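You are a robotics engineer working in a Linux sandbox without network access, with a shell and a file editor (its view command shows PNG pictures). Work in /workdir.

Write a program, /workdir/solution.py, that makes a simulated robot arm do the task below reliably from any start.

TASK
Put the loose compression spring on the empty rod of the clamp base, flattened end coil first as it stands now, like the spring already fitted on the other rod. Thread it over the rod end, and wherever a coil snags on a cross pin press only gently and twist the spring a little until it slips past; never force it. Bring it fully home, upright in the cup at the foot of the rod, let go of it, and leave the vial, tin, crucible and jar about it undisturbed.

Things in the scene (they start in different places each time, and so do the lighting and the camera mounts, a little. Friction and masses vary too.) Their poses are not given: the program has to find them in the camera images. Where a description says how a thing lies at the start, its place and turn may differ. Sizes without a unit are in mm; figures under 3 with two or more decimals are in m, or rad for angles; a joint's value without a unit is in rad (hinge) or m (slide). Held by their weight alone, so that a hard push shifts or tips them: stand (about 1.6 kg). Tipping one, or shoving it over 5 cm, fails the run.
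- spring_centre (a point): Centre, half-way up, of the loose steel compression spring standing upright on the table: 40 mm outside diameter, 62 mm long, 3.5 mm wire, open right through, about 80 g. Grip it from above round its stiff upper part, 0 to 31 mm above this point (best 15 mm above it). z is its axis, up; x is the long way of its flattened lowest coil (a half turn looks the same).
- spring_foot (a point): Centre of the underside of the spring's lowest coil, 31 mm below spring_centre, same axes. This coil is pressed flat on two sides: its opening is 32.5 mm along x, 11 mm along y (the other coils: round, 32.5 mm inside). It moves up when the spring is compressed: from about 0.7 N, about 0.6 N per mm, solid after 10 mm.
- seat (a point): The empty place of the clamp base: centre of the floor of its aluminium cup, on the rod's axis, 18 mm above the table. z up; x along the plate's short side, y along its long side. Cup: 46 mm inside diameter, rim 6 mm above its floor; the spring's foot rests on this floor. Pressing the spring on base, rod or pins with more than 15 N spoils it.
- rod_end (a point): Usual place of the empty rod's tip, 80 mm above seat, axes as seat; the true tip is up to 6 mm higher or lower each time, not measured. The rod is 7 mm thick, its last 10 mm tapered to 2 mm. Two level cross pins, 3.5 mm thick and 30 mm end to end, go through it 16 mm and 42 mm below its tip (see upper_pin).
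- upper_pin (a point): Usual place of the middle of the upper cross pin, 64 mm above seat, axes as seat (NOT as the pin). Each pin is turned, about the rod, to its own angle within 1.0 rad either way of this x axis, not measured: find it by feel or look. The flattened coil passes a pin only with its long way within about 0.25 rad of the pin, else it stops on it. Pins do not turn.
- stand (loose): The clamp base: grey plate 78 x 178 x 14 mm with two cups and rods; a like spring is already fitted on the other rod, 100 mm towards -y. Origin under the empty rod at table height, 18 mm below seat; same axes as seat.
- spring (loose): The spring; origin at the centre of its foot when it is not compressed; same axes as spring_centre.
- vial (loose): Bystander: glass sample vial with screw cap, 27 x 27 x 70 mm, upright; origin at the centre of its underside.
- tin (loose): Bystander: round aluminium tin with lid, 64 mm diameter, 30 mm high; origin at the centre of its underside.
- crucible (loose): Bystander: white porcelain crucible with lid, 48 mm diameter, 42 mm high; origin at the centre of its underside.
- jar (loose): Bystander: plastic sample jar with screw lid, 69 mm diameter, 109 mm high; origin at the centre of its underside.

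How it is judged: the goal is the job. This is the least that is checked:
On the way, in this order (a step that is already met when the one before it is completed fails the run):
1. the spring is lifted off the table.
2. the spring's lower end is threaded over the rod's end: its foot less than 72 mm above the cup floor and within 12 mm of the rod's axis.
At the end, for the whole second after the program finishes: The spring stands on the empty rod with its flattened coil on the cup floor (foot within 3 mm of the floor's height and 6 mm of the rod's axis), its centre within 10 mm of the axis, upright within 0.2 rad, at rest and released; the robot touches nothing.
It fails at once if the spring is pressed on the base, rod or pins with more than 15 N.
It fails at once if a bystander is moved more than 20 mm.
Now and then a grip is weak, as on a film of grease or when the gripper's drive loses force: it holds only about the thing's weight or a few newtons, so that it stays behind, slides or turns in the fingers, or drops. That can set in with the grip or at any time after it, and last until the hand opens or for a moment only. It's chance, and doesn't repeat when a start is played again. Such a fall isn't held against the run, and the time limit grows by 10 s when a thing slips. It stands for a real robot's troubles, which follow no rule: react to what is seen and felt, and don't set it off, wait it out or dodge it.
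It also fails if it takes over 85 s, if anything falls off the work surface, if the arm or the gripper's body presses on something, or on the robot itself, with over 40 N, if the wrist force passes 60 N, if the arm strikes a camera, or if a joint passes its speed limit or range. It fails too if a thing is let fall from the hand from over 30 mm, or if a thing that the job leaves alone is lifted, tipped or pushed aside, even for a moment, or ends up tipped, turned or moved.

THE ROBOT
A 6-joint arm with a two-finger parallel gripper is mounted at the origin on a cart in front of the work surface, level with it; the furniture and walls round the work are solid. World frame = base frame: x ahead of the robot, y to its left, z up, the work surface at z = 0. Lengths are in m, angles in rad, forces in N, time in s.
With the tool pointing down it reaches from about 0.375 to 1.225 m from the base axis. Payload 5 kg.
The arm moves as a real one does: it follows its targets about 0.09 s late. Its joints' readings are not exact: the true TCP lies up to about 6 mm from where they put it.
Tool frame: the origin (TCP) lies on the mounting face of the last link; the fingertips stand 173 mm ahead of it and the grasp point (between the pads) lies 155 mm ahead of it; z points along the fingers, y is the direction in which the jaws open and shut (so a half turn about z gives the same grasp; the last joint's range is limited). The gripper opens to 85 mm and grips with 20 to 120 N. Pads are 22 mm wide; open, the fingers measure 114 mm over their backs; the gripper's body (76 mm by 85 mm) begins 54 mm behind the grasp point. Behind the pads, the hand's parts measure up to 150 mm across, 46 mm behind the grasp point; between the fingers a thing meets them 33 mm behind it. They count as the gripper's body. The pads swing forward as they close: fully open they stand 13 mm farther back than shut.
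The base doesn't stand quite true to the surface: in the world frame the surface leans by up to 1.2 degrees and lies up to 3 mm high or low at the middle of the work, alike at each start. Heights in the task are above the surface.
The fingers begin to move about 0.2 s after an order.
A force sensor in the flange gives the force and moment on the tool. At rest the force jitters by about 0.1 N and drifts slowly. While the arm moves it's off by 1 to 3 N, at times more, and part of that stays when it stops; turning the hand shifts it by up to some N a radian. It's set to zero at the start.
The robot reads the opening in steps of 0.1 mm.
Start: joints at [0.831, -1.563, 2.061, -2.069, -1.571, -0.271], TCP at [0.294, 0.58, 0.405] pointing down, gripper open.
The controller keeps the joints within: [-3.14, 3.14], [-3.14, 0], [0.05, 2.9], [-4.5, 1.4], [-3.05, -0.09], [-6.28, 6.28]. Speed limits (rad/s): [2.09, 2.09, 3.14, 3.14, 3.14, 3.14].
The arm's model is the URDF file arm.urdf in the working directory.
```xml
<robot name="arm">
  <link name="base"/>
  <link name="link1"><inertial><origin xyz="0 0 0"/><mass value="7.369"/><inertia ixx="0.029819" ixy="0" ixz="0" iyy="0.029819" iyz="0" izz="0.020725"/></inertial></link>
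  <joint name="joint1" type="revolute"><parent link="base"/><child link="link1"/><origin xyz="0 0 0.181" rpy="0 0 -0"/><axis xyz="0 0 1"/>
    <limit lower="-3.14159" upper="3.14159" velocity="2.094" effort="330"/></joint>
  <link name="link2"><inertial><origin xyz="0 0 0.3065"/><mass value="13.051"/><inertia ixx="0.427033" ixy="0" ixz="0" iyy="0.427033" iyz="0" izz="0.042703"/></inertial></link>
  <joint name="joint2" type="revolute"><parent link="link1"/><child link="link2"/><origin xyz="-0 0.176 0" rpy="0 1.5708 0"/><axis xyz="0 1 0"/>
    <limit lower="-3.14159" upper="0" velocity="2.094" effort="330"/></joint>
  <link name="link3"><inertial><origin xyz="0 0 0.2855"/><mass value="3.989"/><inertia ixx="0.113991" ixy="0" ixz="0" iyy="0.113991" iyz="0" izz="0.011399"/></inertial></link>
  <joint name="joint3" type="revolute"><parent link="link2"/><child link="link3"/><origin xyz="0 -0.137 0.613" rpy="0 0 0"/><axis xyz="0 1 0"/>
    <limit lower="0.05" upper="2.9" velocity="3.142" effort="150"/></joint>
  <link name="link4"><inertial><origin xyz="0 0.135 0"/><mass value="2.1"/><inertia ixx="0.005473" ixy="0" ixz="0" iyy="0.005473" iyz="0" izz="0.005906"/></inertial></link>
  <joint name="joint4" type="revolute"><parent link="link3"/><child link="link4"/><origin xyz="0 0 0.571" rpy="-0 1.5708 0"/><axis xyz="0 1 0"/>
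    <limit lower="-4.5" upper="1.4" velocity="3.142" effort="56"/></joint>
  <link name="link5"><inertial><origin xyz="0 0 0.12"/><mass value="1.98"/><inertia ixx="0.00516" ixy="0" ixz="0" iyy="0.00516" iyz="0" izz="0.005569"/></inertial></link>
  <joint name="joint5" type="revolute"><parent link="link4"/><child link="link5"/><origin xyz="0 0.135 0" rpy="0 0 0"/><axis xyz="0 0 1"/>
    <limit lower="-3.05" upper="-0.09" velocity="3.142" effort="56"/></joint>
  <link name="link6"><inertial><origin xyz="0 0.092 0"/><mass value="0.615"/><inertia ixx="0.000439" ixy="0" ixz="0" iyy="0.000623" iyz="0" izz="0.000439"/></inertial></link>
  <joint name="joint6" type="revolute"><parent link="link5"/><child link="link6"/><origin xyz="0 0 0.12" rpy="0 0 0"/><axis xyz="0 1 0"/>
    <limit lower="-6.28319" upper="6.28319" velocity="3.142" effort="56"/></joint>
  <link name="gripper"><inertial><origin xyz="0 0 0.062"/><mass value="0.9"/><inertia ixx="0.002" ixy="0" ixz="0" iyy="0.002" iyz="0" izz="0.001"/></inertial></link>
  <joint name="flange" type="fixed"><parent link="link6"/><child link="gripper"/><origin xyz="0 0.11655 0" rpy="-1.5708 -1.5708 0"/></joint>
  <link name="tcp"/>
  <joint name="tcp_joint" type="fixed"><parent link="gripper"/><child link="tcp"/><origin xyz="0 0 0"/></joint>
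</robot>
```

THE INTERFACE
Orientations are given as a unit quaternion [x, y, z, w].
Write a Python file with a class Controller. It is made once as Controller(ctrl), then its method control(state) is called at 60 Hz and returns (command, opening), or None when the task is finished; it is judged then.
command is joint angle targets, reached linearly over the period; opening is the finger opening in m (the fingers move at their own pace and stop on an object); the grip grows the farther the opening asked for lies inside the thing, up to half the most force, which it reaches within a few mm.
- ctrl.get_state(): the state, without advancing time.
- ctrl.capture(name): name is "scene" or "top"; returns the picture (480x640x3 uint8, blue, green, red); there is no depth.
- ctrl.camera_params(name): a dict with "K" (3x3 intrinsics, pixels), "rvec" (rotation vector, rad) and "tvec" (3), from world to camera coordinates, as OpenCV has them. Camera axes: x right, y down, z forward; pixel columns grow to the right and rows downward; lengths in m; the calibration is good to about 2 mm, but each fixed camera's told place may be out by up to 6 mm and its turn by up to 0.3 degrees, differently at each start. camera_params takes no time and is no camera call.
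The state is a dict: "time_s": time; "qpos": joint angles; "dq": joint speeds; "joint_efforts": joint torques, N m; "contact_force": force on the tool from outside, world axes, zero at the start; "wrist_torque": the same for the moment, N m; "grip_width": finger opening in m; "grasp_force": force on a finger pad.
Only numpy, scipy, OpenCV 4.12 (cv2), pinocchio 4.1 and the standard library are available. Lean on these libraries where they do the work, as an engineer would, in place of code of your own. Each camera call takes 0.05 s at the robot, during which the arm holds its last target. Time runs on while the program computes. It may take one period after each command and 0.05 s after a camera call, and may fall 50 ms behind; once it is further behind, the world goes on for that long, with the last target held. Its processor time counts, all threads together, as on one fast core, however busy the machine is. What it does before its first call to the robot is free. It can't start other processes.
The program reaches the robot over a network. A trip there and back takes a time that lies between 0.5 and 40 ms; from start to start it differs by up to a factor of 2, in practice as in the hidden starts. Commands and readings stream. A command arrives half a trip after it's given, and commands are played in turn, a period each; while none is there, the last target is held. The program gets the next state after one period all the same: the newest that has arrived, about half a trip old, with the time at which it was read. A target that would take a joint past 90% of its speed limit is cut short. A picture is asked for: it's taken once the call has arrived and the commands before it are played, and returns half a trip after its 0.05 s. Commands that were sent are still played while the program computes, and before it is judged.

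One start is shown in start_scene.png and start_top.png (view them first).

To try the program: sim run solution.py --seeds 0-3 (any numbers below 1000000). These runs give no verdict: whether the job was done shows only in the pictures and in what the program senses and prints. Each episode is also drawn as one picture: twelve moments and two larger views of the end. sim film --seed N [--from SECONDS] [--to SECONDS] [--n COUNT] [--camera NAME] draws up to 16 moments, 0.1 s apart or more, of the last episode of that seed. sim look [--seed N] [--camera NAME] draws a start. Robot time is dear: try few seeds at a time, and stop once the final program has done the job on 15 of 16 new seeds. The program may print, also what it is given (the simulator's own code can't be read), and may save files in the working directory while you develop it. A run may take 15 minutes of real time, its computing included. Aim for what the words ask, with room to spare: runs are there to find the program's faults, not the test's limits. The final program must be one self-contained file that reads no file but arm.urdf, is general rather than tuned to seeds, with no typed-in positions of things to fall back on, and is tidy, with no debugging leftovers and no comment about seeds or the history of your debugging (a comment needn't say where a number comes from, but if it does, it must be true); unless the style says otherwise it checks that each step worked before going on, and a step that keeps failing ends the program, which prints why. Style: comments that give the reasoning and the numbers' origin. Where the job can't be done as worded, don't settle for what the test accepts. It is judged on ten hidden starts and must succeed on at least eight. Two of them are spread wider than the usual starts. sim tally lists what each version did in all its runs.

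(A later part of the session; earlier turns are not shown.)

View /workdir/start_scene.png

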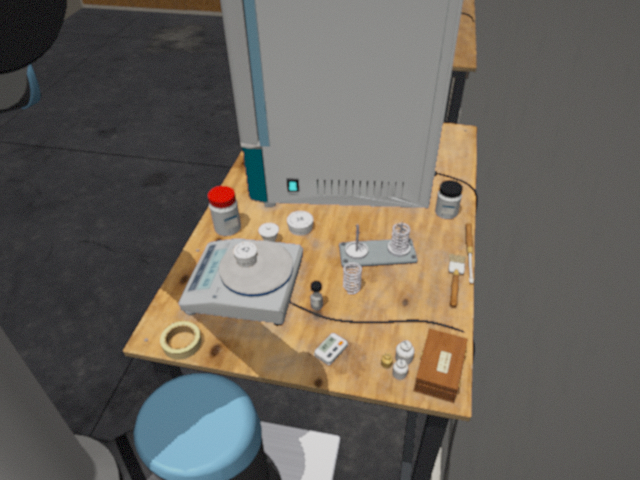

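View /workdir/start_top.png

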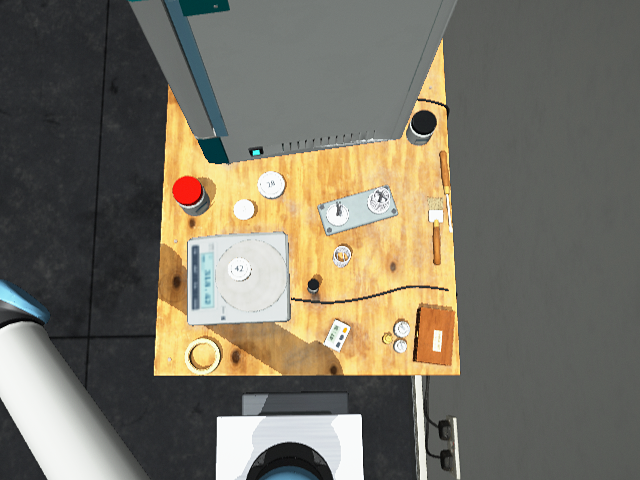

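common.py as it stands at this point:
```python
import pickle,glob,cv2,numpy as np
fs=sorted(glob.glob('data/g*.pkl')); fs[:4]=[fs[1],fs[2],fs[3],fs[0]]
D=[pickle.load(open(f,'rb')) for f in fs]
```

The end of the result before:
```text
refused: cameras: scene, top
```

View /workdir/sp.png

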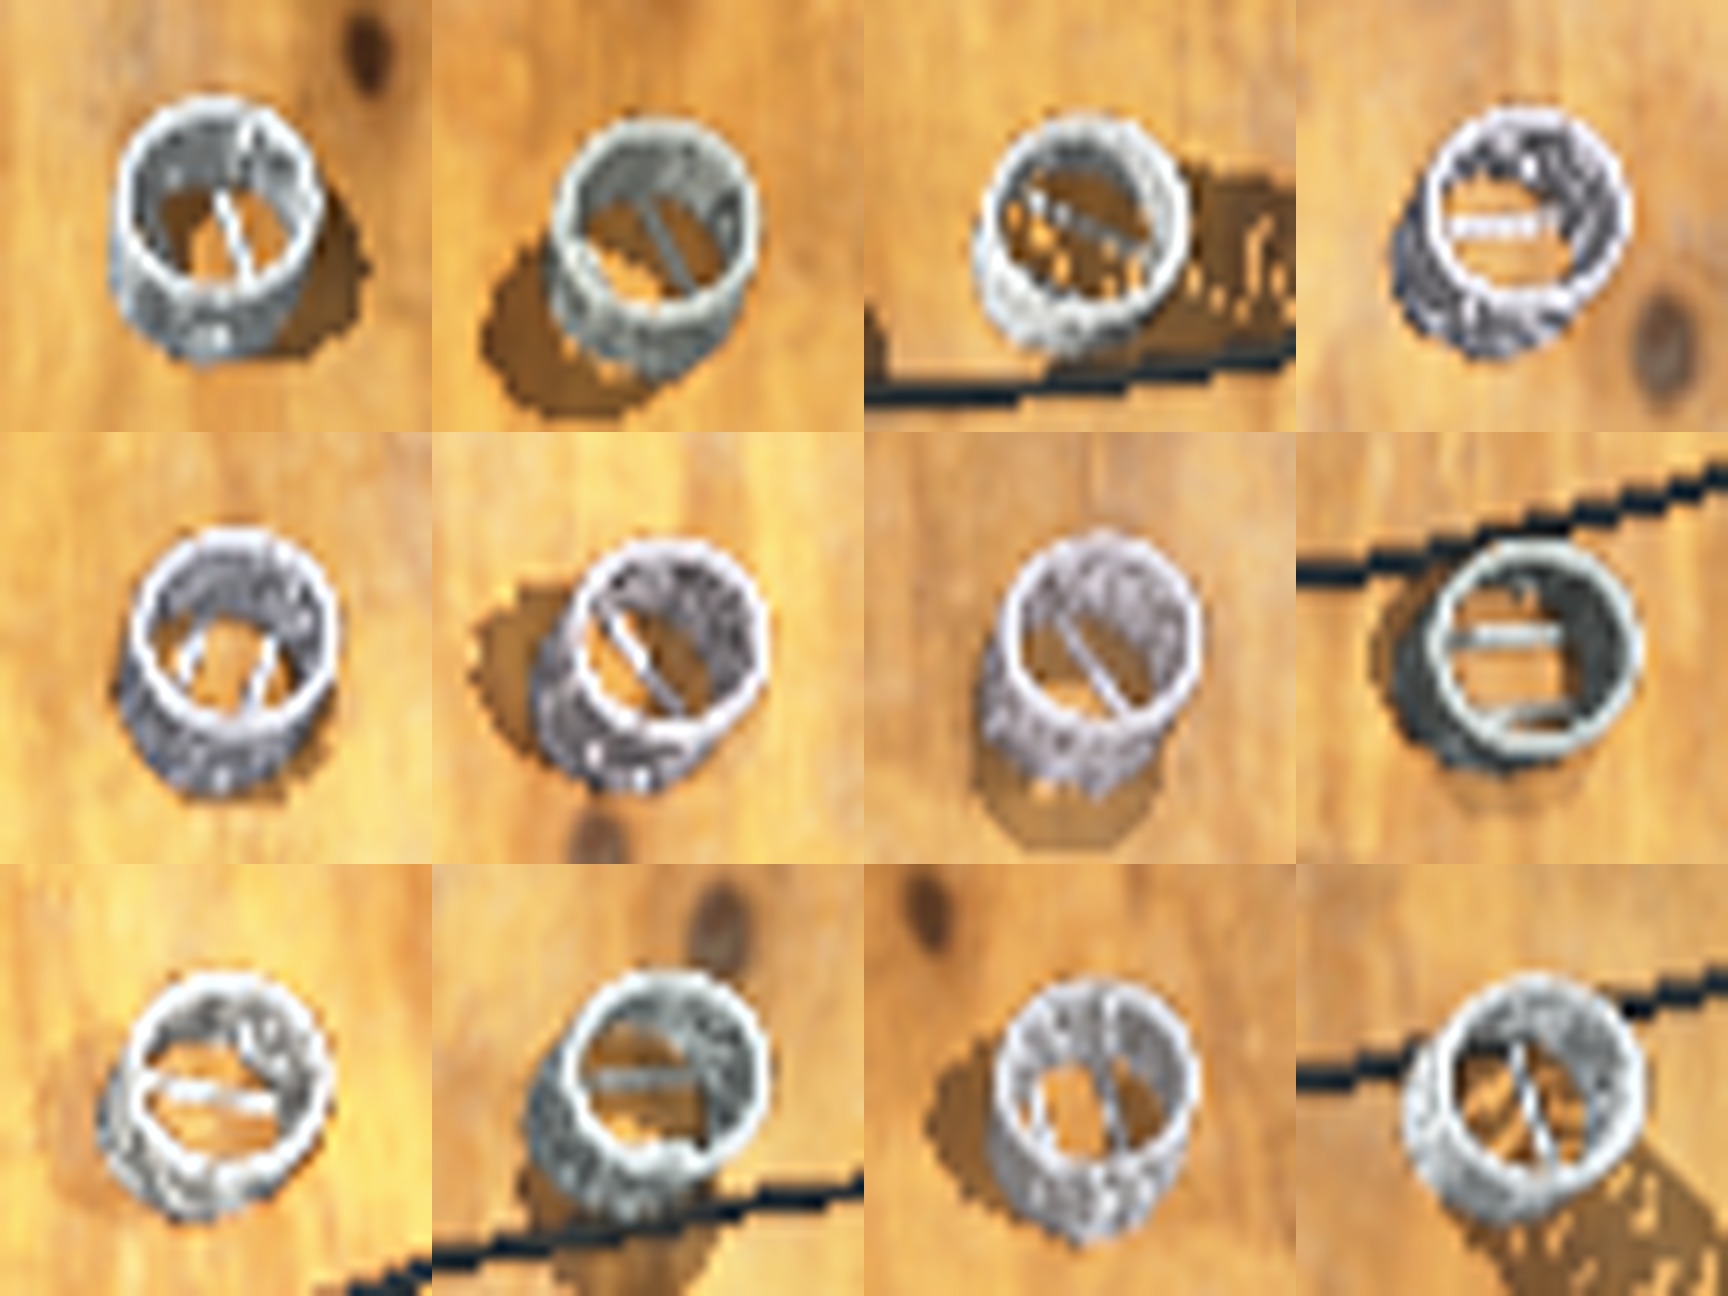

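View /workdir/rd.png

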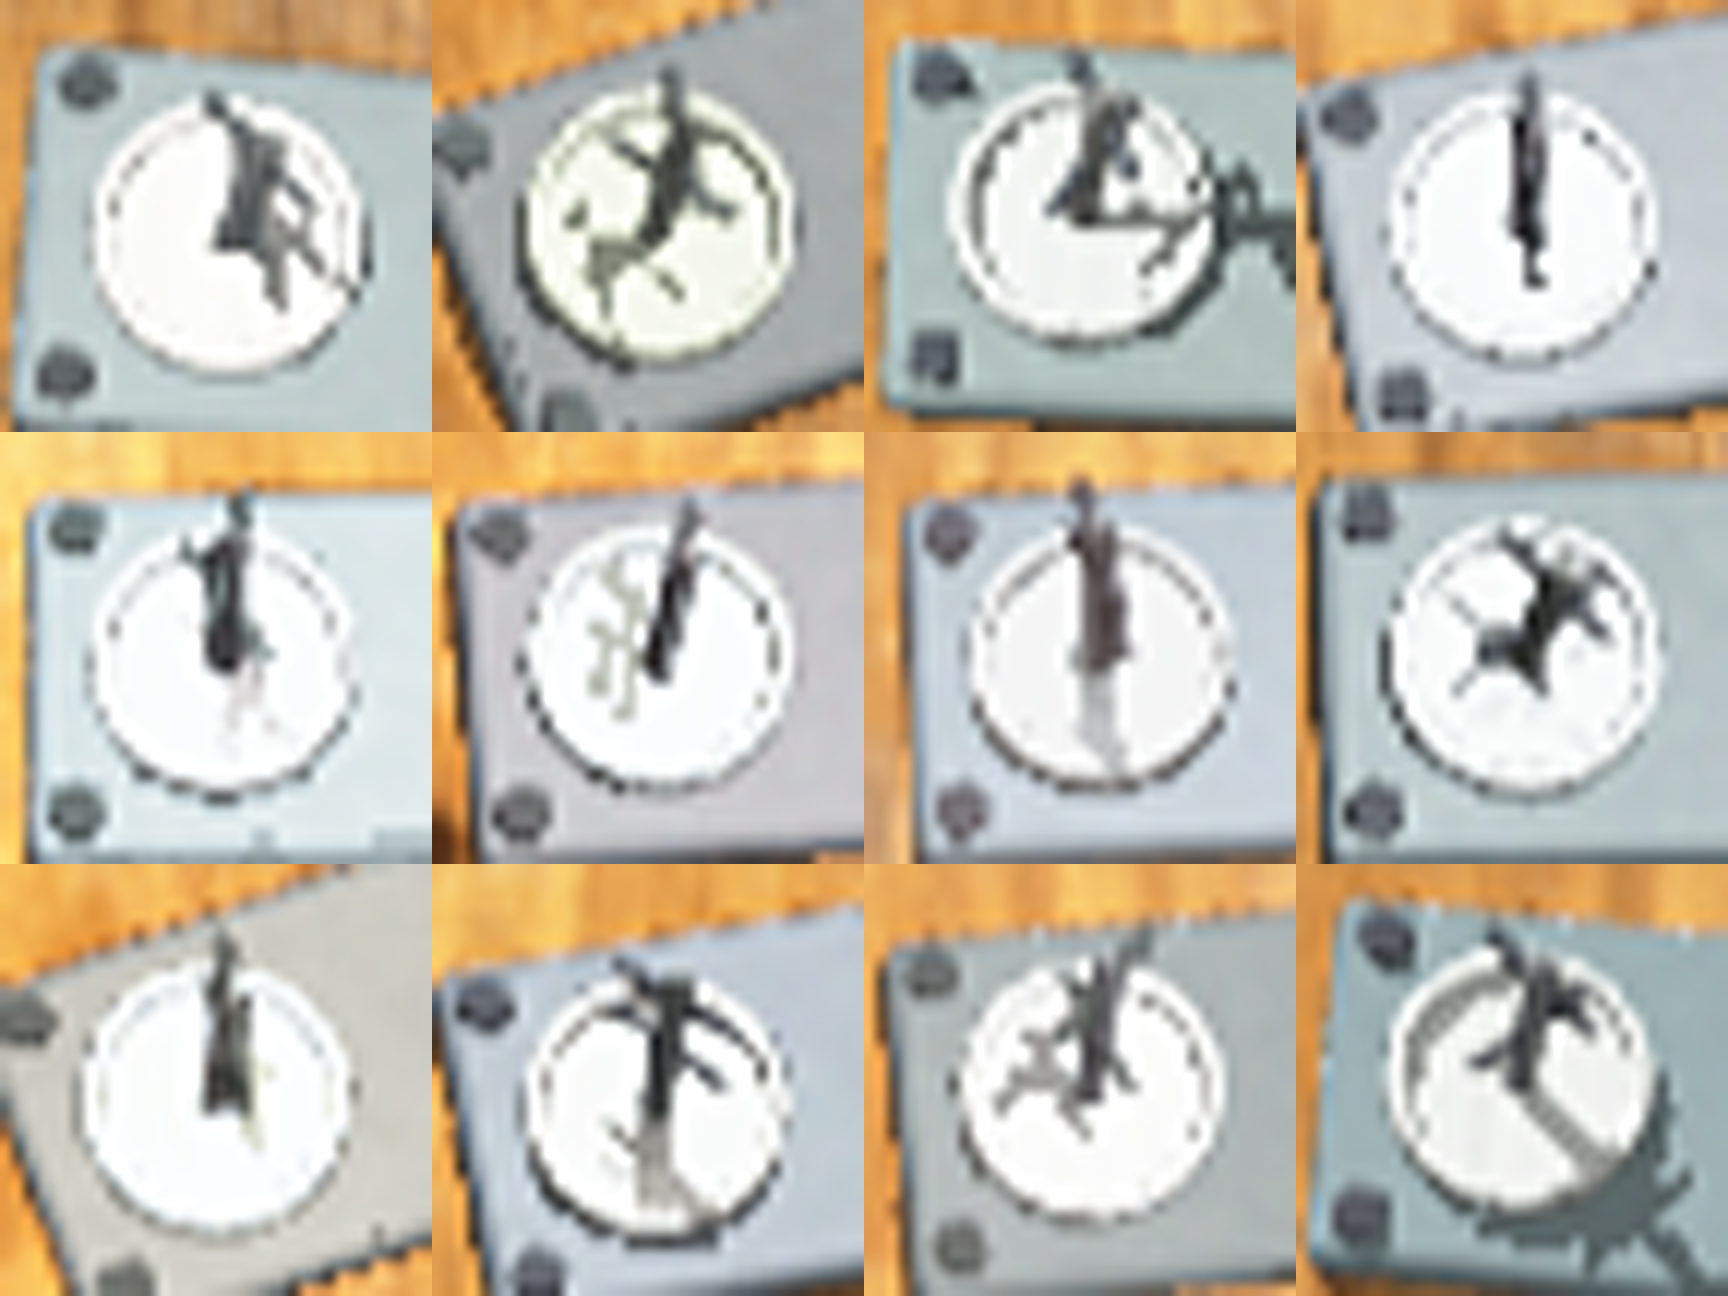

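```bash
cd /workdir; cat >> common.py <<'E'
def PM(p): return p['K']@np.c_[cv2.Rodrigues(p['rvec'])[0],p['tvec']]
def rect(img,p,z,x1=0.95,y1=0.35,w=750,h=650,s=0.001):
    A=np.array([[0,-s,x1],[-s,0,y1],[0,0,z],[0,0,1]])
    return cv2.warpPerspective(img,PM(p)@A,(w,h),flags=cv2.INTER_CUBIC|cv2.WARP_INVERSE_MAP)
E
cat > v3.py <<'E'
from common import *
rows=[]
for i in (4,6):
  r=[]
  for n,z in (('top',0.018),('scene',0.018)):
    im=rect(np.mean(D[i][n],0).astype('uint8'),D[i][n+'_p'],z)
    for k in range(0,750,50): cv2.line(im,(k,0),(k,8),(0,255,0)); cv2.putText(im,str(350-k),(k,20),0,.35,(0,255,0))
    for k in range(0,650,50): cv2.line(im,(0,k),(750,k),(0,255,0)); cv2.putText(im,str(950-k),(0,k),0,.35,(0,255,0))
    r.append(im)
  rows.append(np.hstack(r))
cv2.imwrite('z.png',np.vstack(rows))
rows=[]
for i in (0,2,8,11):
  r=[]
  for n,(x0,y0,x1,y1) in (('top',(150,100,470,380)),('scene',(160,140,480,420))):
    f=np.mean(D[i][n],0).astype('float32')[y0:y1,x0:x1]
    c=(f[...,2]-f[...,0])/(f[...,2]+f[...,0]+10)
    r.append(np.clip(c*400+50,0,255))
  rows.append(np.hstack(r))
cv2.imwrite('z2.png',cv2.resize(np.vstack([np.hstack(rows[:2]),np.hstack(rows[2:])]),None,fx=1.5,fy=1.5).astype('uint8'))
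E
python3 v3.py
```

View /workdir/z.png

View /workdir/z2.png

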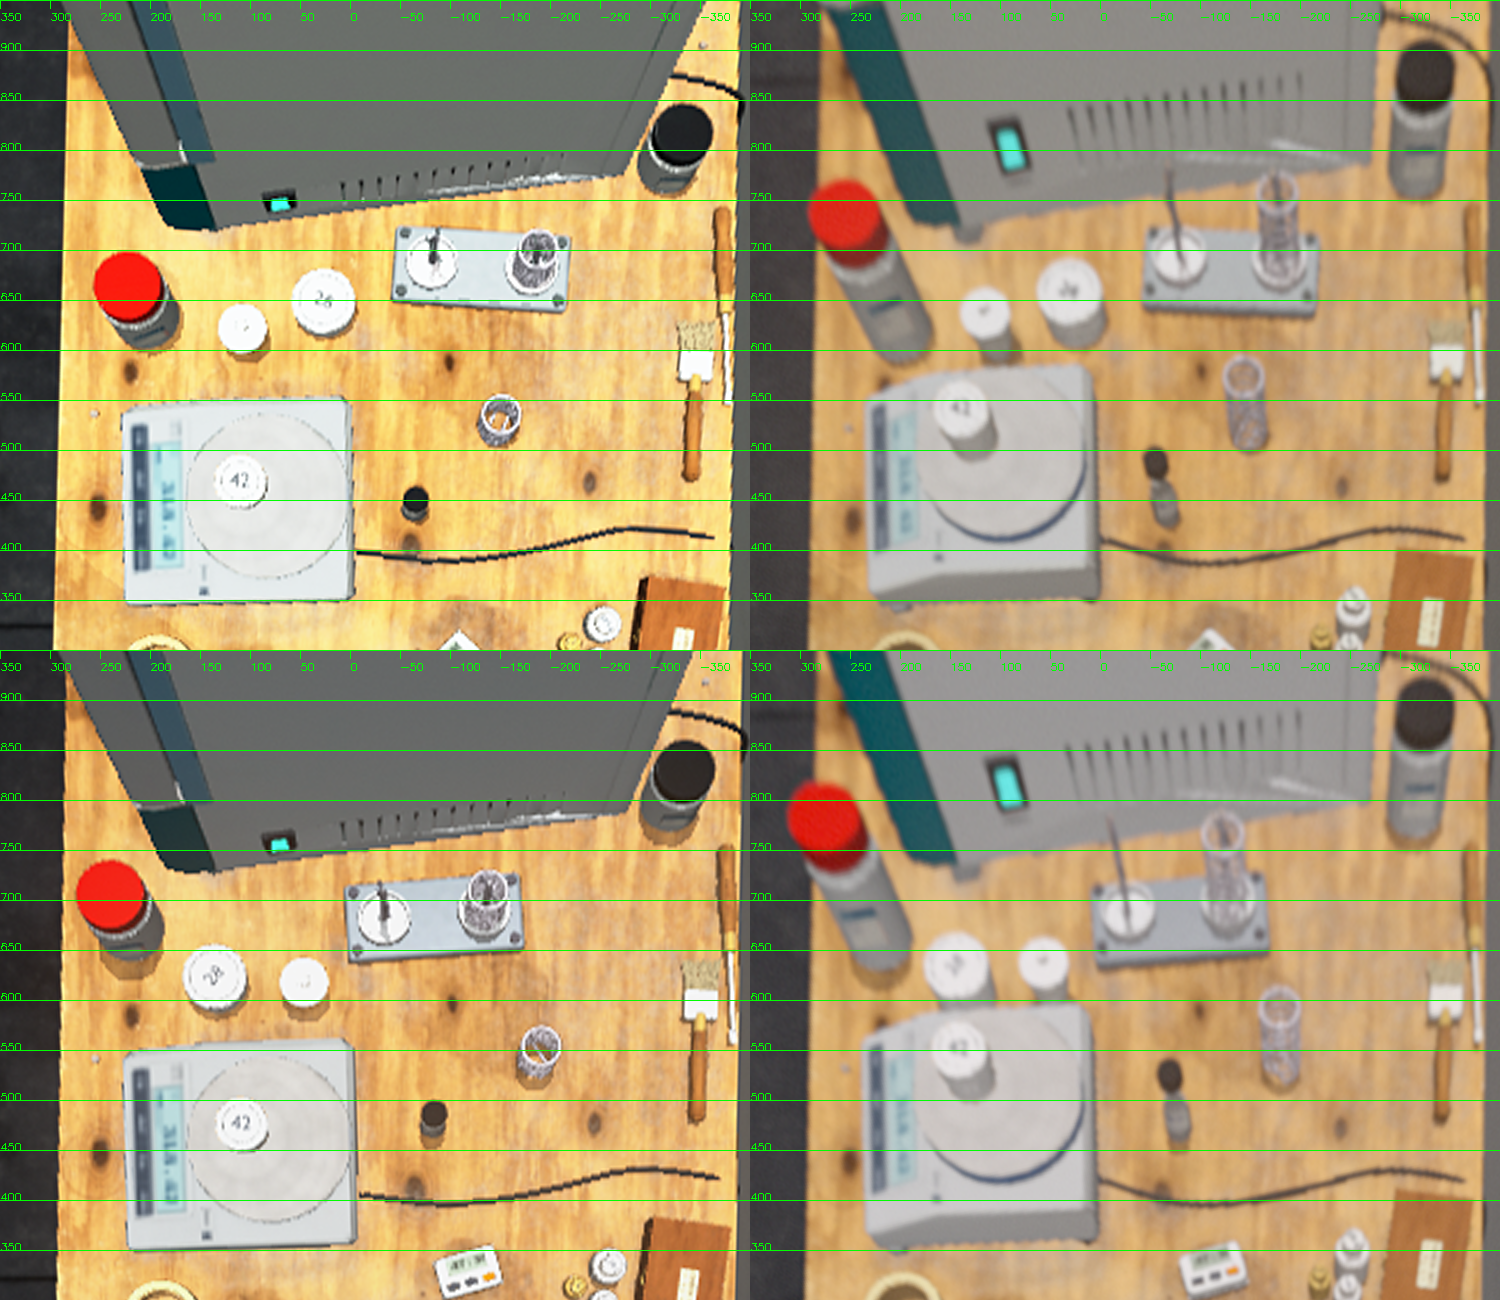

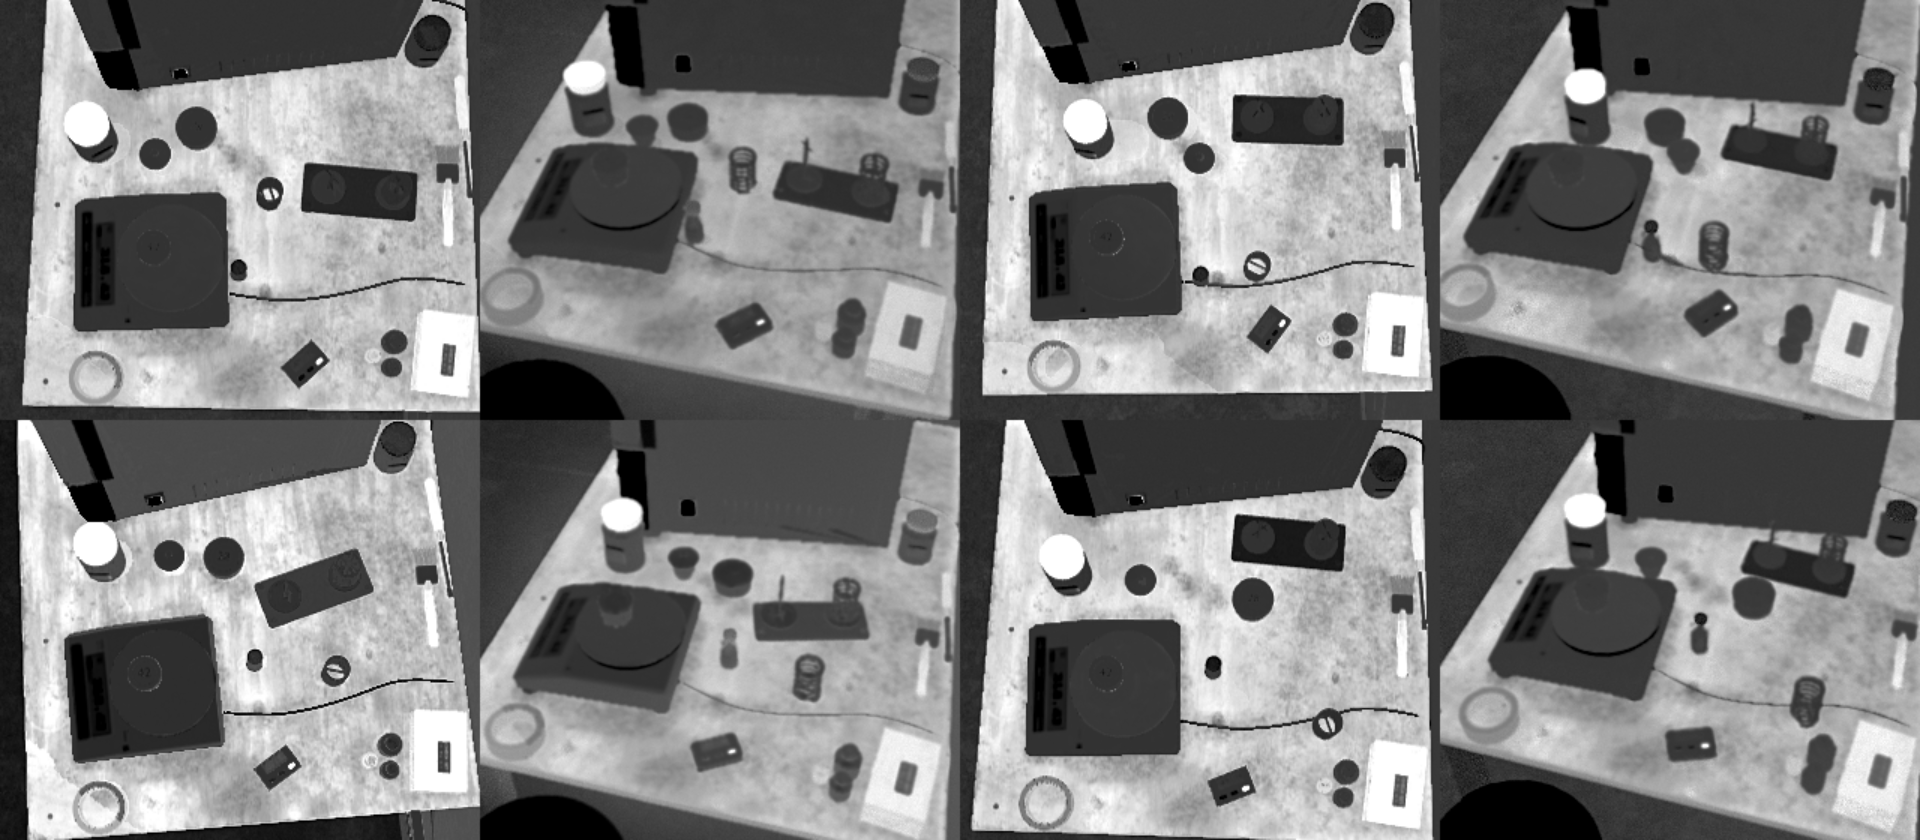

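```bash
cd /workdir; cat > vis.py <<'E'
import cv2
import numpy as np
from scipy.ndimage import map_coordinates
from scipy.optimize import least_squares

cv2.setNumThreads(1)
SPRING_R, BORE_R, SPRING_LEN, WIRE = 0.020, 0.01625, 0.062, 0.0035
BAR_Y = (0.011 + WIRE) / 2
PLATE = (0.078, 0.178, 0.014)
ROD_GAP, SEAT_H, TIP_H = 0.100, 0.018, 0.098
PIN_DEPTHS = (0.016, 0.042)
UP = np.array([0., 0., 1.])

def wrap(a, period=np.pi):
    return (a + period / 2) % period - period / 2

def unit(a):
    return np.array([np.cos(a), np.sin(a), 0.0])

def at(xy, z):
    return np.array([xy[0], xy[1], z])

def circle(centre, radius, axis=UP, n=24):
    u = np.cross(axis, [0.3, 0.5, 0.8]); u /= np.linalg.norm(u)
    t = np.linspace(0, 2 * np.pi, n, endpoint=False)[:, None]
    return centre + radius * (np.cos(t) * u + np.sin(t) * np.cross(axis, u))

class View:
    def __init__(self, frames, params):
        img = np.mean(frames, axis=0, dtype=np.float32)
        rot = cv2.Rodrigues(np.asarray(params["rvec"], float))[0]
        self.P = np.asarray(params["K"]) @ np.c_[rot, params["tvec"]]
        self.eye = -rot.T @ params["tvec"]
        self.img = img
        b, g, r = cv2.split(img)
        self.light = (b + g + r) / 3
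        self.chroma = (r - b) / (r + b + 10)
        wood = np.median(self.chroma[(self.chroma > 0.2) & (self.light > 60)])
        self.grey = np.clip((0.78 * wood - self.chroma) / (0.62 * wood), 0, 1)
        self.thing = np.maximum(self.grey, (r > 1.9 * g + 10))

    def project(self, pts):
        h = np.asarray(pts) @ self.P[:, :3].T + self.P[:, 3]
        return h[..., :2] / h[..., 2:]

    def sample(self, layer, pts):
        uv = self.project(pts)
        return map_coordinates(layer, [uv[..., 1], uv[..., 0]], order=1, mode="nearest")

    def plan(self, layer, z):
        to_world = np.array([[0, CELL, GRID_X[0]], [CELL, 0, GRID_Y[0]], [0, 0, z], [0, 0, 1]])
        return cv2.warpPerspective(layer, self.P @ to_world, (len(GRID_Y), len(GRID_X)),
                                   flags=cv2.INTER_LINEAR | cv2.WARP_INVERSE_MAP)

    def window(self, pts, margin):
        uv = self.project(pts)
        lo = np.maximum(np.floor(uv.min(0)).astype(int) - margin, 0)
        hi = np.minimum(np.ceil(uv.max(0)).astype(int) + margin, self.grey.shape[::-1])
        v, u = np.mgrid[lo[1]:hi[1], lo[0]:hi[0]]
        return np.c_[u.ravel(), v.ravel()]

    def depth_in(self, pix, pts):
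        """Signed distance (px, positive inside) of pixels from the outline of a convex body."""
        uv = self.project(pts)
        hull = uv[cv2.convexHull(uv.astype(np.float32), returnPoints=False)[:, 0]]
        edge = np.roll(hull, -1, 0) - hull
        normal = np.c_[-edge[:, 1], edge[:, 0]] / (np.linalg.norm(edge, axis=1)[:, None] + 1e-9)
        return (pix @ normal.T - (hull * normal).sum(1)).min(1)

CELL = 0.002
GRID_X = np.arange(0.25, 0.95, CELL)
GRID_Y = np.arange(-0.45, 0.45, CELL)

def soft(d, blur=0.35):
    return 0.5 + 0.5 * np.tanh(d / (2 * blur))

def kernel(test, reach):
    n = int(reach / CELL) + 1
    x, y = np.mgrid[-n:n + 1, -n:n + 1] * CELL
    k = test(x, y).astype(np.float32)
    return k / k.sum()

def ring(r0, r1):
    return kernel(lambda x, y: (np.hypot(x, y) >= r0) & (np.hypot(x, y) <= r1), r1)

def peaks(score, count, spacing):
    score = score.copy()
    for _ in range(count):
        i, j = np.unravel_index(score.argmax(), score.shape)
        yield np.array([GRID_X[i], GRID_Y[j]]), (i, j)
        cv2.circle(score, (int(j), int(i)), int(spacing / CELL), -9, -1)

def stand_bodies(x, y, yaw):
    ex, ey = unit(yaw), unit(yaw + np.pi / 2)
    other = at((x, y), 0) - ROD_GAP * ey
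    mid = at((x, y), 0) - ROD_GAP / 2 * ey
    plate = [mid + i * PLATE[0] / 2 * ex + j * PLATE[1] / 2 * ey + z * UP
             for i in (-1, 1) for j in (-1, 1) for z in (0, PLATE[2])]
    fitted = np.r_[circle(other + SEAT_H * UP, SPRING_R), circle(other + (SEAT_H + SPRING_LEN) * UP, SPRING_R)]
    return np.array(plate), fitted

def fit_stand(view, guess):
    plate, fitted = stand_bodies(*guess)
    pix = view.window(plate, 6)
    rod = np.r_[circle(at(guess, SEAT_H), 0.015), circle(at(guess, TIP_H), 0.015)]
    keep = (np.abs(view.depth_in(pix, plate)) < 5) & (view.depth_in(pix, fitted) < -2) & (view.depth_in(pix, rod) < 0)
    pix = pix[keep]
    seen = view.grey[pix[:, 1], pix[:, 0]]
    fit = least_squares(lambda p: soft(view.depth_in(pix, stand_bodies(*p)[0])) - seen, guess,
                        x_scale=[0.002, 0.002, 0.03], loss="soft_l1", f_scale=0.3, max_nfev=25, ftol=1e-4)
    return fit.x, np.abs(fit.fun).mean()

def find_stand(top):
    grey = top.plan(top.grey, PLATE[2] / 2)
    yaws = np.arange(-np.pi / 2, np.pi / 2, np.pi / 36)
    scores = []
    for yaw in yaws:
        def outside(x, y):
            c, s = np.cos(yaw), np.sin(yaw)
            return np.maximum(np.abs(c * x + s * y) - PLATE[0] / 2, np.abs(c * y - s * x) - PLATE[1] / 2)
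        k = kernel(lambda x, y: outside(x, y) < 0, 0.112) - kernel(lambda x, y: np.abs(outside(x, y) - 0.007) < 0.005, 0.112)
        scores.append(cv2.filter2D(grey, -1, k))
    mid, cell = next(peaks(np.max(scores, 0), 1, 0.0))
    yaw = yaws[np.argmax(scores, 0)[cell]]
    def cup_clutter(a):
        centre = at(mid, SEAT_H) + ROD_GAP / 2 * unit(a + np.pi / 2)
        return -np.median(top.sample(top.light, np.r_[circle(centre, 0.011), circle(centre, 0.016)]))
    yaw = min((yaw, wrap(yaw + np.pi, 2 * np.pi)), key=cup_clutter)
    pose = np.r_[mid + ROD_GAP / 2 * unit(yaw + np.pi / 2)[:2], yaw]
    pose, _ = fit_stand(top, pose)
    return fit_stand(top, pose)

def spring_image(view, pix, x, y, yaw=None):
    foot, head = at((x, y), WIRE / 2), at((x, y), SPRING_LEN - WIRE / 2)
    outer = view.depth_in(pix, np.r_[circle(foot, SPRING_R), circle(head, SPRING_R)])
    hole = np.minimum(view.depth_in(pix, circle(foot, BORE_R)), view.depth_in(pix, circle(head, BORE_R)))
    clear = soft(hole)
    if yaw is not None:
        for side in (-1, 1):
            mid = foot + side * BAR_Y * unit(yaw + np.pi / 2)
            bar = [mid + i * SPRING_R * unit(yaw) + j * WIRE / 2 * unit(yaw + np.pi / 2) for i in (-1, 1) for j in (-1, 1)]
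            clear = clear * soft(-view.depth_in(pix, bar), 0.25)
    return soft(outer) * (1 - clear)

def fit_spring(top, xy):
    pix = top.window([at(xy, 0), at(xy, SPRING_LEN)], 14)
    body = np.r_[circle(at(xy, 0), SPRING_R), circle(at(xy, SPRING_LEN), SPRING_R)]
    pix = pix[(top.depth_in(pix, body) > -4)]
    seen = top.grey[pix[:, 1], pix[:, 0]]
    weight = np.clip((top.light[pix[:, 1], pix[:, 0]] - 35) / 25, 0.1, 1)
    def misfit(p):
        return weight * (spring_image(top, pix, *p) - seen)
    opts = dict(loss="soft_l1", f_scale=0.3, max_nfev=15, ftol=1e-4)
    xy = least_squares(misfit, xy, x_scale=0.002, **opts).x
    yaw = min(np.arange(0, np.pi, np.pi / 18), key=lambda a: np.abs(misfit([*xy, a])).sum())
    fit = least_squares(misfit, [*xy, yaw], x_scale=[0.002, 0.002, 0.2], **opts)
    return fit.x, np.abs(fit.fun).mean()

def find_spring(top):
    wall = ring(BORE_R, SPRING_R)
    solid = np.minimum.reduce([cv2.filter2D(top.plan(top.grey, z), -1, wall) for z in (0.002, 0.03, 0.06)])
    middle = top.plan(top.grey, SPRING_LEN / 2)
    score = solid - cv2.filter2D(middle, -1, ring(0.028, 0.034)) - 0.7 * cv2.filter2D(middle, -1, ring(0, 0.009))
    out = [fit_spring(top, xy) for xy, _ in peaks(score, 3, 0.03)]
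    return out

def pin_scores(view, stand, angles, height):
    """How much darker a level pin at each angle is than its flanks; the poorer half of the pin counts most."""
    along = np.stack([np.cos(angles), np.sin(angles), 0 * angles], 1)
    centre = at(stand, height)
    s = np.linspace(0.006, 0.014, 5)
    uv = view.project(centre + np.array([-s, s])[None, :, :, None] * along[:, None, None, :])
    d = uv[:, 1, -1] - uv[:, 0, -1]
    n = (np.c_[-d[:, 1], d[:, 0]] / np.linalg.norm(d, axis=1)[:, None])[:, None, None]
    def read(layer, p):
        return map_coordinates(layer, [p[..., 1], p[..., 0]], order=1)
    return uv, n, read
E
cat > t1.py <<'E'
from common import *; from vis import *; import time
for i,d in enumerate(D):
    t=time.process_time()
    top=View(d['top'],d['top_p']); sc=View(d['scene'],d['scene_p'])
    s,e=find_stand(top); t1=time.process_time()-t
    s2,e2=fit_stand(sc,s);s2,e2=fit_stand(sc,s2)
    sp=find_spring(top)
    print(i,s.round(4),round(e,3),((s2-s)*1000).round(1),round(e2,3),[(p.round(3).tolist(),round(float(e),3)) for p,e in sp],round(t1,2),round(time.process_time()-t,2))
E
python3 t1.py
```

```text
0 [ 0.5731 -0.1611 -0.0904] 0.057 [-2.3 -2.1  4.7] 0.067 [([0.561, -0.069, 0.324], 0.068), ([0.303, 0.183, 2.638], 0.33), ([0.413, -0.075, 2.884], 0.305)] 5.12 5.73
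1 [ 0.6355 -0.144   0.3323] 0.065 [ 9.8 -5.3  7.4] 0.089 [([0.526, -0.089, 0.465], 0.078), ([0.303, -0.309, 0.646], 0.324), ([0.438, -0.04, 1.319], 0.129)] 3.39 4.17
2 [ 0.6709 -0.1315 -0.0523] 0.055 [-7.4  5.2  6.9] 0.071 [([0.428, -0.12, 1.1], 0.11), ([0.417, -0.043, 1.223], 0.215), ([0.418, -0.139, 2.468], 0.304)] 2.95 3.65
3 [ 0.6134 -0.0982  0.1703] 0.062 [4.5 7.  7.3] 0.076 [([0.496, -0.215, 1.595], 0.078), ([0.308, -0.323, 0.624], 0.316), ([0.241, 0.151, 1.535], 0.254)] 1.03 1.8
4 [ 0.6885 -0.0812 -0.0612] 0.07 [ 6.8  0.5 19.5] 0.08 [([0.528, -0.147, 2.664], 0.077), ([0.449, -0.051, 1.633], 0.063), ([0.447, -0.076, 1.337], 0.064)] 3.5 4.32
5 [ 0.6297 -0.1457  0.0378] 0.076 [ 9.5  2.3 15.6] 0.099 [([0.508, -0.251, 0.579], 0.079), ([0.241, 0.154, 1.534], 0.276), ([0.294, 0.173, 0.518], 0.326)] 1.04 1.83
6 [ 0.6828 -0.0337  0.0818] 0.063 [7.8 5.4 4.2] 0.073 [([0.545, -0.186, 0.618], 0.08), ([0.239, 0.156, 1.401], 0.253), ([0.297, 0.175, 0.582], 0.347)] 4.33 5.57
7 [ 0.5686 -0.158   0.0067] 0.061 [-3.3 -0.3  4.9] 0.083 [([0.386, -0.188, 1.561], 0.101), ([0.402, -0.214, 0.769], 0.318), ([0.386, -0.052, 2.821], 0.281)] 4.9 5.82
8 [ 0.5771 -0.1227  0.2601] 0.068 [14.4  3.  16.4] 0.087 [([0.45, -0.186, 1.245], 0.08), ([0.3, 0.187, 0.791], 0.321), ([0.475, -0.079, 0.285], 0.055)] 4.2 5.25
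9 [ 0.6938 -0.0895  0.2546] 0.066 [-4.7  3.1  7. ] 0.082 [([0.447, -0.225, 1.672], 0.113), ([0.314, -0.315, 0.811], 0.322), ([0.306, 0.184, 2.579], 0.342)] 3.03 3.65
10 [ 0.6983 -0.1479 -0.0264] 0.069 [ 9.4 -0.5  5.5] 0.073 [([0.548, -0.123, 0.141], 0.069), ([0.242, 0.157, 1.451], 0.296), ([0.305, -0.314, 0.617], 0.32)] 1.31 2.01
11 [ 0.6893 -0.1227 -0.0784] 0.065 [-1.2 -0.2 37.7] 0.127 [([0.395, -0.225, 0.349], 0.094), ([0.384, -0.197, 1.099], 0.329), ([0.404, -0.255, 2.595], 0.337)] 2.92 3.79
```

```bash
cd /workdir; python3 - <<'E'
s=open('vis.py').read()
s=s[:s.index('def find_spring')]
s=s.replace('''    grey = top.plan(top.grey, PLATE[2] / 2)
    yaws = np.arange(-np.pi / 2, np.pi / 2, np.pi / 36)
    scores = []
''','''    grey = top.plan(top.grey, PLATE[2] / 2)[::2, ::2]
    best = (-np.inf,)
''').replace('for yaw in yaws:','for yaw in np.arange(-np.pi / 2, np.pi / 2, np.pi / 24):')
s=s.replace('''        k = kernel(lambda x, y: outside(x, y) < 0, 0.112) - kernel(lambda x, y: np.abs(outside(x, y) - 0.007) < 0.005, 0.112)
        scores.append(cv2.filter2D(grey, -1, k))
    mid, cell = next(peaks(np.max(scores, 0), 1, 0.0))
    yaw = yaws[np.argmax(scores, 0)[cell]]
''','''        k = kernel(lambda x, y: outside(x, y) < 0, 0.112, 2 * CELL) - kernel(lambda x, y: np.abs(outside(x, y) - 0.008) < 0.006, 0.112, 2 * CELL)
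        _, score, _, (j, i) = cv2.minMaxLoc(cv2.filter2D(grey, -1, k))
        best = max(best, (score, yaw, GRID_X[2 * i], GRID_Y[2 * j]))
    yaw, mid = best[1], np.array(best[2:])
''').replace('''def kernel(test, reach):
    n = int(reach / CELL) + 1
    x, y = np.mgrid[-n:n + 1, -n:n + 1] * CELL''','''def kernel(test, reach, cell=CELL):
    n = int(reach / cell) + 1
    x, y = np.mgrid[-n:n + 1, -n:n + 1] * cell''')
s=s.replace('''    return fit.x, np.abs(fit.fun).mean()

def find_spring''','XX')
s=s[:s.rindex('    return fit.x')]+'''    return fit.x, np.corrcoef(spring_image(top, pix, *fit.x), seen)[0, 1]

def find_spring(top):
    wall = ring(BORE_R, SPRING_R)
    solid = np.minimum.reduce([cv2.filter2D(top.plan(top.grey, z), -1, wall) for z in (0.002, 0.03, 0.06)])
    middle = top.plan(top.grey, SPRING_LEN / 2)
    score = solid - cv2.filter2D(middle, -1, ring(0.028, 0.034)) - 0.7 * cv2.filter2D(middle, -1, ring(0, 0.009))
    return [(*fit_spring(top, xy),score[c]) for xy, c in peaks(score, 3, 0.03)]

def segment_distance(pix, a, b):
    t = np.clip((pix - a) @ (b - a) / ((b - a) @ (b - a) + 1e-9), 0, 1)
    return np.linalg.norm(pix - a - t[:, None] * (b - a), axis=1)

PIN_ANGLES = np.linspace(-1.0, 1.0, 21)
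TIP_SHIFTS = np.linspace(-0.006, 0.006, 5)

def pin_evidence(view, stand):
    foot, tip = at(stand, SEAT_H), at(stand, TIP_H)
    pix = view.window([at(stand, 0.05), tip], 11)
    disc = cv2.getStructuringElement(cv2.MORPH_ELLIPSE, (7, 7))
    dark = 1 - view.light / (cv2.morphologyEx(view.light, cv2.MORPH_CLOSE, disc) + 1)
    thin = np.maximum(np.clip(dark / 0.45, 0, 1), cv2.morphologyEx(view.grey, cv2.MORPH_TOPHAT, disc))
    view.thin=thin
    seen = thin[pix[:, 1], pix[:, 0]]
    scale = view.P[0,:3]
    px = np.linalg.norm(view.project(tip + [0, 0.001, 0]) - view.project(tip)) * 1000
    off_rod = soft(segment_distance(pix, *view.project([foot, tip])) - 0.0035 * px - 0.5, 0.25)
    out = np.zeros((len(TIP_SHIFTS), 2, len(PIN_ANGLES)))
    for i, j, k in np.ndindex(out.shape):
        centre = tip + (TIP_SHIFTS[i] - PIN_DEPTHS[j]) * UP
        half = 0.0135 * unit(stand[2] + PIN_ANGLES[k])
        pin = soft(WIRE / 2 * px - segment_distance(pix, *view.project([centre - half, centre + half])), 0.25)
        out[i, j, k] = (off_rod * pin * (2 * seen - pin)).sum()
    return out
'''
open('vis.py','w').write(s)
E
cat > t1.py <<'E'
from common import *; from vis import *; import time
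T=[]
for i,d in enumerate(D):
    t=time.process_time()
    top=View(d['top'],d['top_p']); sc=View(d['scene'],d['scene_p'])
    s,e=find_stand(top); t1=time.process_time()-t
    s2,e2=fit_stand(sc,s);s2,e2=fit_stand(sc,s2)
    sp=find_spring(top)
    a=pin_evidence(top,s);b=pin_evidence(sc,s2)
    ev=a+b; k=ev.max(2).sum(1).argmax(); ang=PIN_ANGLES[ev[k].argmax(1)]
    print(i,s.round(4),[(round(float(e),2),round(float(c),2)) for p,e,c in sp],round(t1,2),round(time.process_time()-t,2),TIP_SHIFTS[k],ang.round(1),PIN_ANGLES[a[k].argmax(1)].round(1),PIN_ANGLES[b[k].argmax(1)].round(1))
    r=[]
    for v,p in((top,s),(sc,s2)):
        c=v.project(at(p,0.06)).astype(int)-18
        im=cv2.resize(v.img[c[1]:c[1]+36,c[0]:c[0]+36],None,fx=8,fy=8,interpolation=cv2.INTER_CUBIC).clip(0,255).astype('uint8')
        for j in(0,1):
          for sg in(-1,1):
            q=(v.project(at(p,TIP_H+TIP_SHIFTS[k]-PIN_DEPTHS[j])+sg*.015*unit(p[2]+ang[j]))-c+.5)*8
            cv2.circle(im,tuple(q.astype(int).tolist()),3,(0,0,255) if j==0 else (0,255,0),-1)
        r.append(im)
    T.append(np.hstack(r))
cv2.imwrite('z.png',np.vstack([np.hstack(T[i:i+3]) for i in range(0,12,3)]))
E
OMP_NUM_THREADS=1 OPENBLAS_NUM_THREADS=1 python3 t1.py
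```

View /workdir/z.png

```text
0 [ 0.5731 -0.1611 -0.0905] [(0.96, 0.66), (0.25, 0.15), (0.25, 0.13)] 0.43 1.16 0.003000000000000001 [0.8 0.3] [0.8 0.3] [0.  0.3]
1 [ 0.6354 -0.1439  0.3326] [(0.95, 0.63), (0.39, 0.13), (0.45, 0.12)] 0.47 1.15 -0.003 [0.  0.6] [0.  0.6] [-0.4 -0.1]
2 [ 0.6708 -0.1315 -0.0524] [(0.85, 0.49), (0.27, 0.16), (0.29, 0.15)] 0.34 1.11 -0.003 [0.4 0.2] [0.4 0.2] [0.4 0. ]
3 [ 0.6134 -0.0982  0.1704] [(0.95, 0.59), (0.4, 0.14), (0.38, 0.13)] 0.33 1.2 -0.006 [-0.1 -0.1] [-0.1 -0.1] [-0.2 -0.2]
4 [ 0.6885 -0.0812 -0.0608] [(0.95, 0.55), (0.66, 0.15), (0.65, 0.14)] 0.35 1.3 -0.003 [-0.1  0.5] [-0.1  0.5] [-0.1  0.5]
5 [ 0.6297 -0.1457  0.0381] [(0.95, 0.51), (0.34, 0.15), (0.25, 0.15)] 0.42 1.37 -0.006 [-0.2 -0.2] [-0.2 -0.7] [-0.2  0.2]
6 [ 0.6828 -0.0337  0.0818] [(0.94, 0.54), (0.35, 0.15), (0.19, 0.14)] 0.39 1.21 0.003000000000000001 [0.3 0.3] [0.3 0.3] [0.  0.2]
7 [ 0.5686 -0.158   0.0067] [(0.83, 0.54), (0.31, 0.14), (0.26, 0.13)] 0.34 1.1 -0.006 [0.7 0. ] [ 0.7 -1. ] [0.2 0.2]
8 [ 0.5771 -0.1227  0.2605] [(0.95, 0.58), (0.27, 0.16), (0.68, 0.14)] 0.31 1.04 0.0 [-0.2 -0.1] [-0.2 -0.1] [-0.3 -0.1]
9 [ 0.6938 -0.0895  0.2546] [(0.84, 0.48), (0.38, 0.14), (0.2, 0.13)] 0.33 0.99 0.0 [0.8 0.7] [0.8 0.7] [-0.1  0.7]
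10 [ 0.6983 -0.1479 -0.0264] [(0.96, 0.64), (0.37, 0.13), (0.39, 0.13)] 0.34 1.09 -0.003 [-0.7  0.4] [-0.9  0.4] [-0.1  0.3]
11 [ 0.6893 -0.1227 -0.0783] [(0.87, 0.59), (0.26, 0.15), (0.3, 0.13)] 0.32 1.02 -0.006 [ 0.8 -0.9] [ 0.9 -0.9] [0.4 0.3]
```

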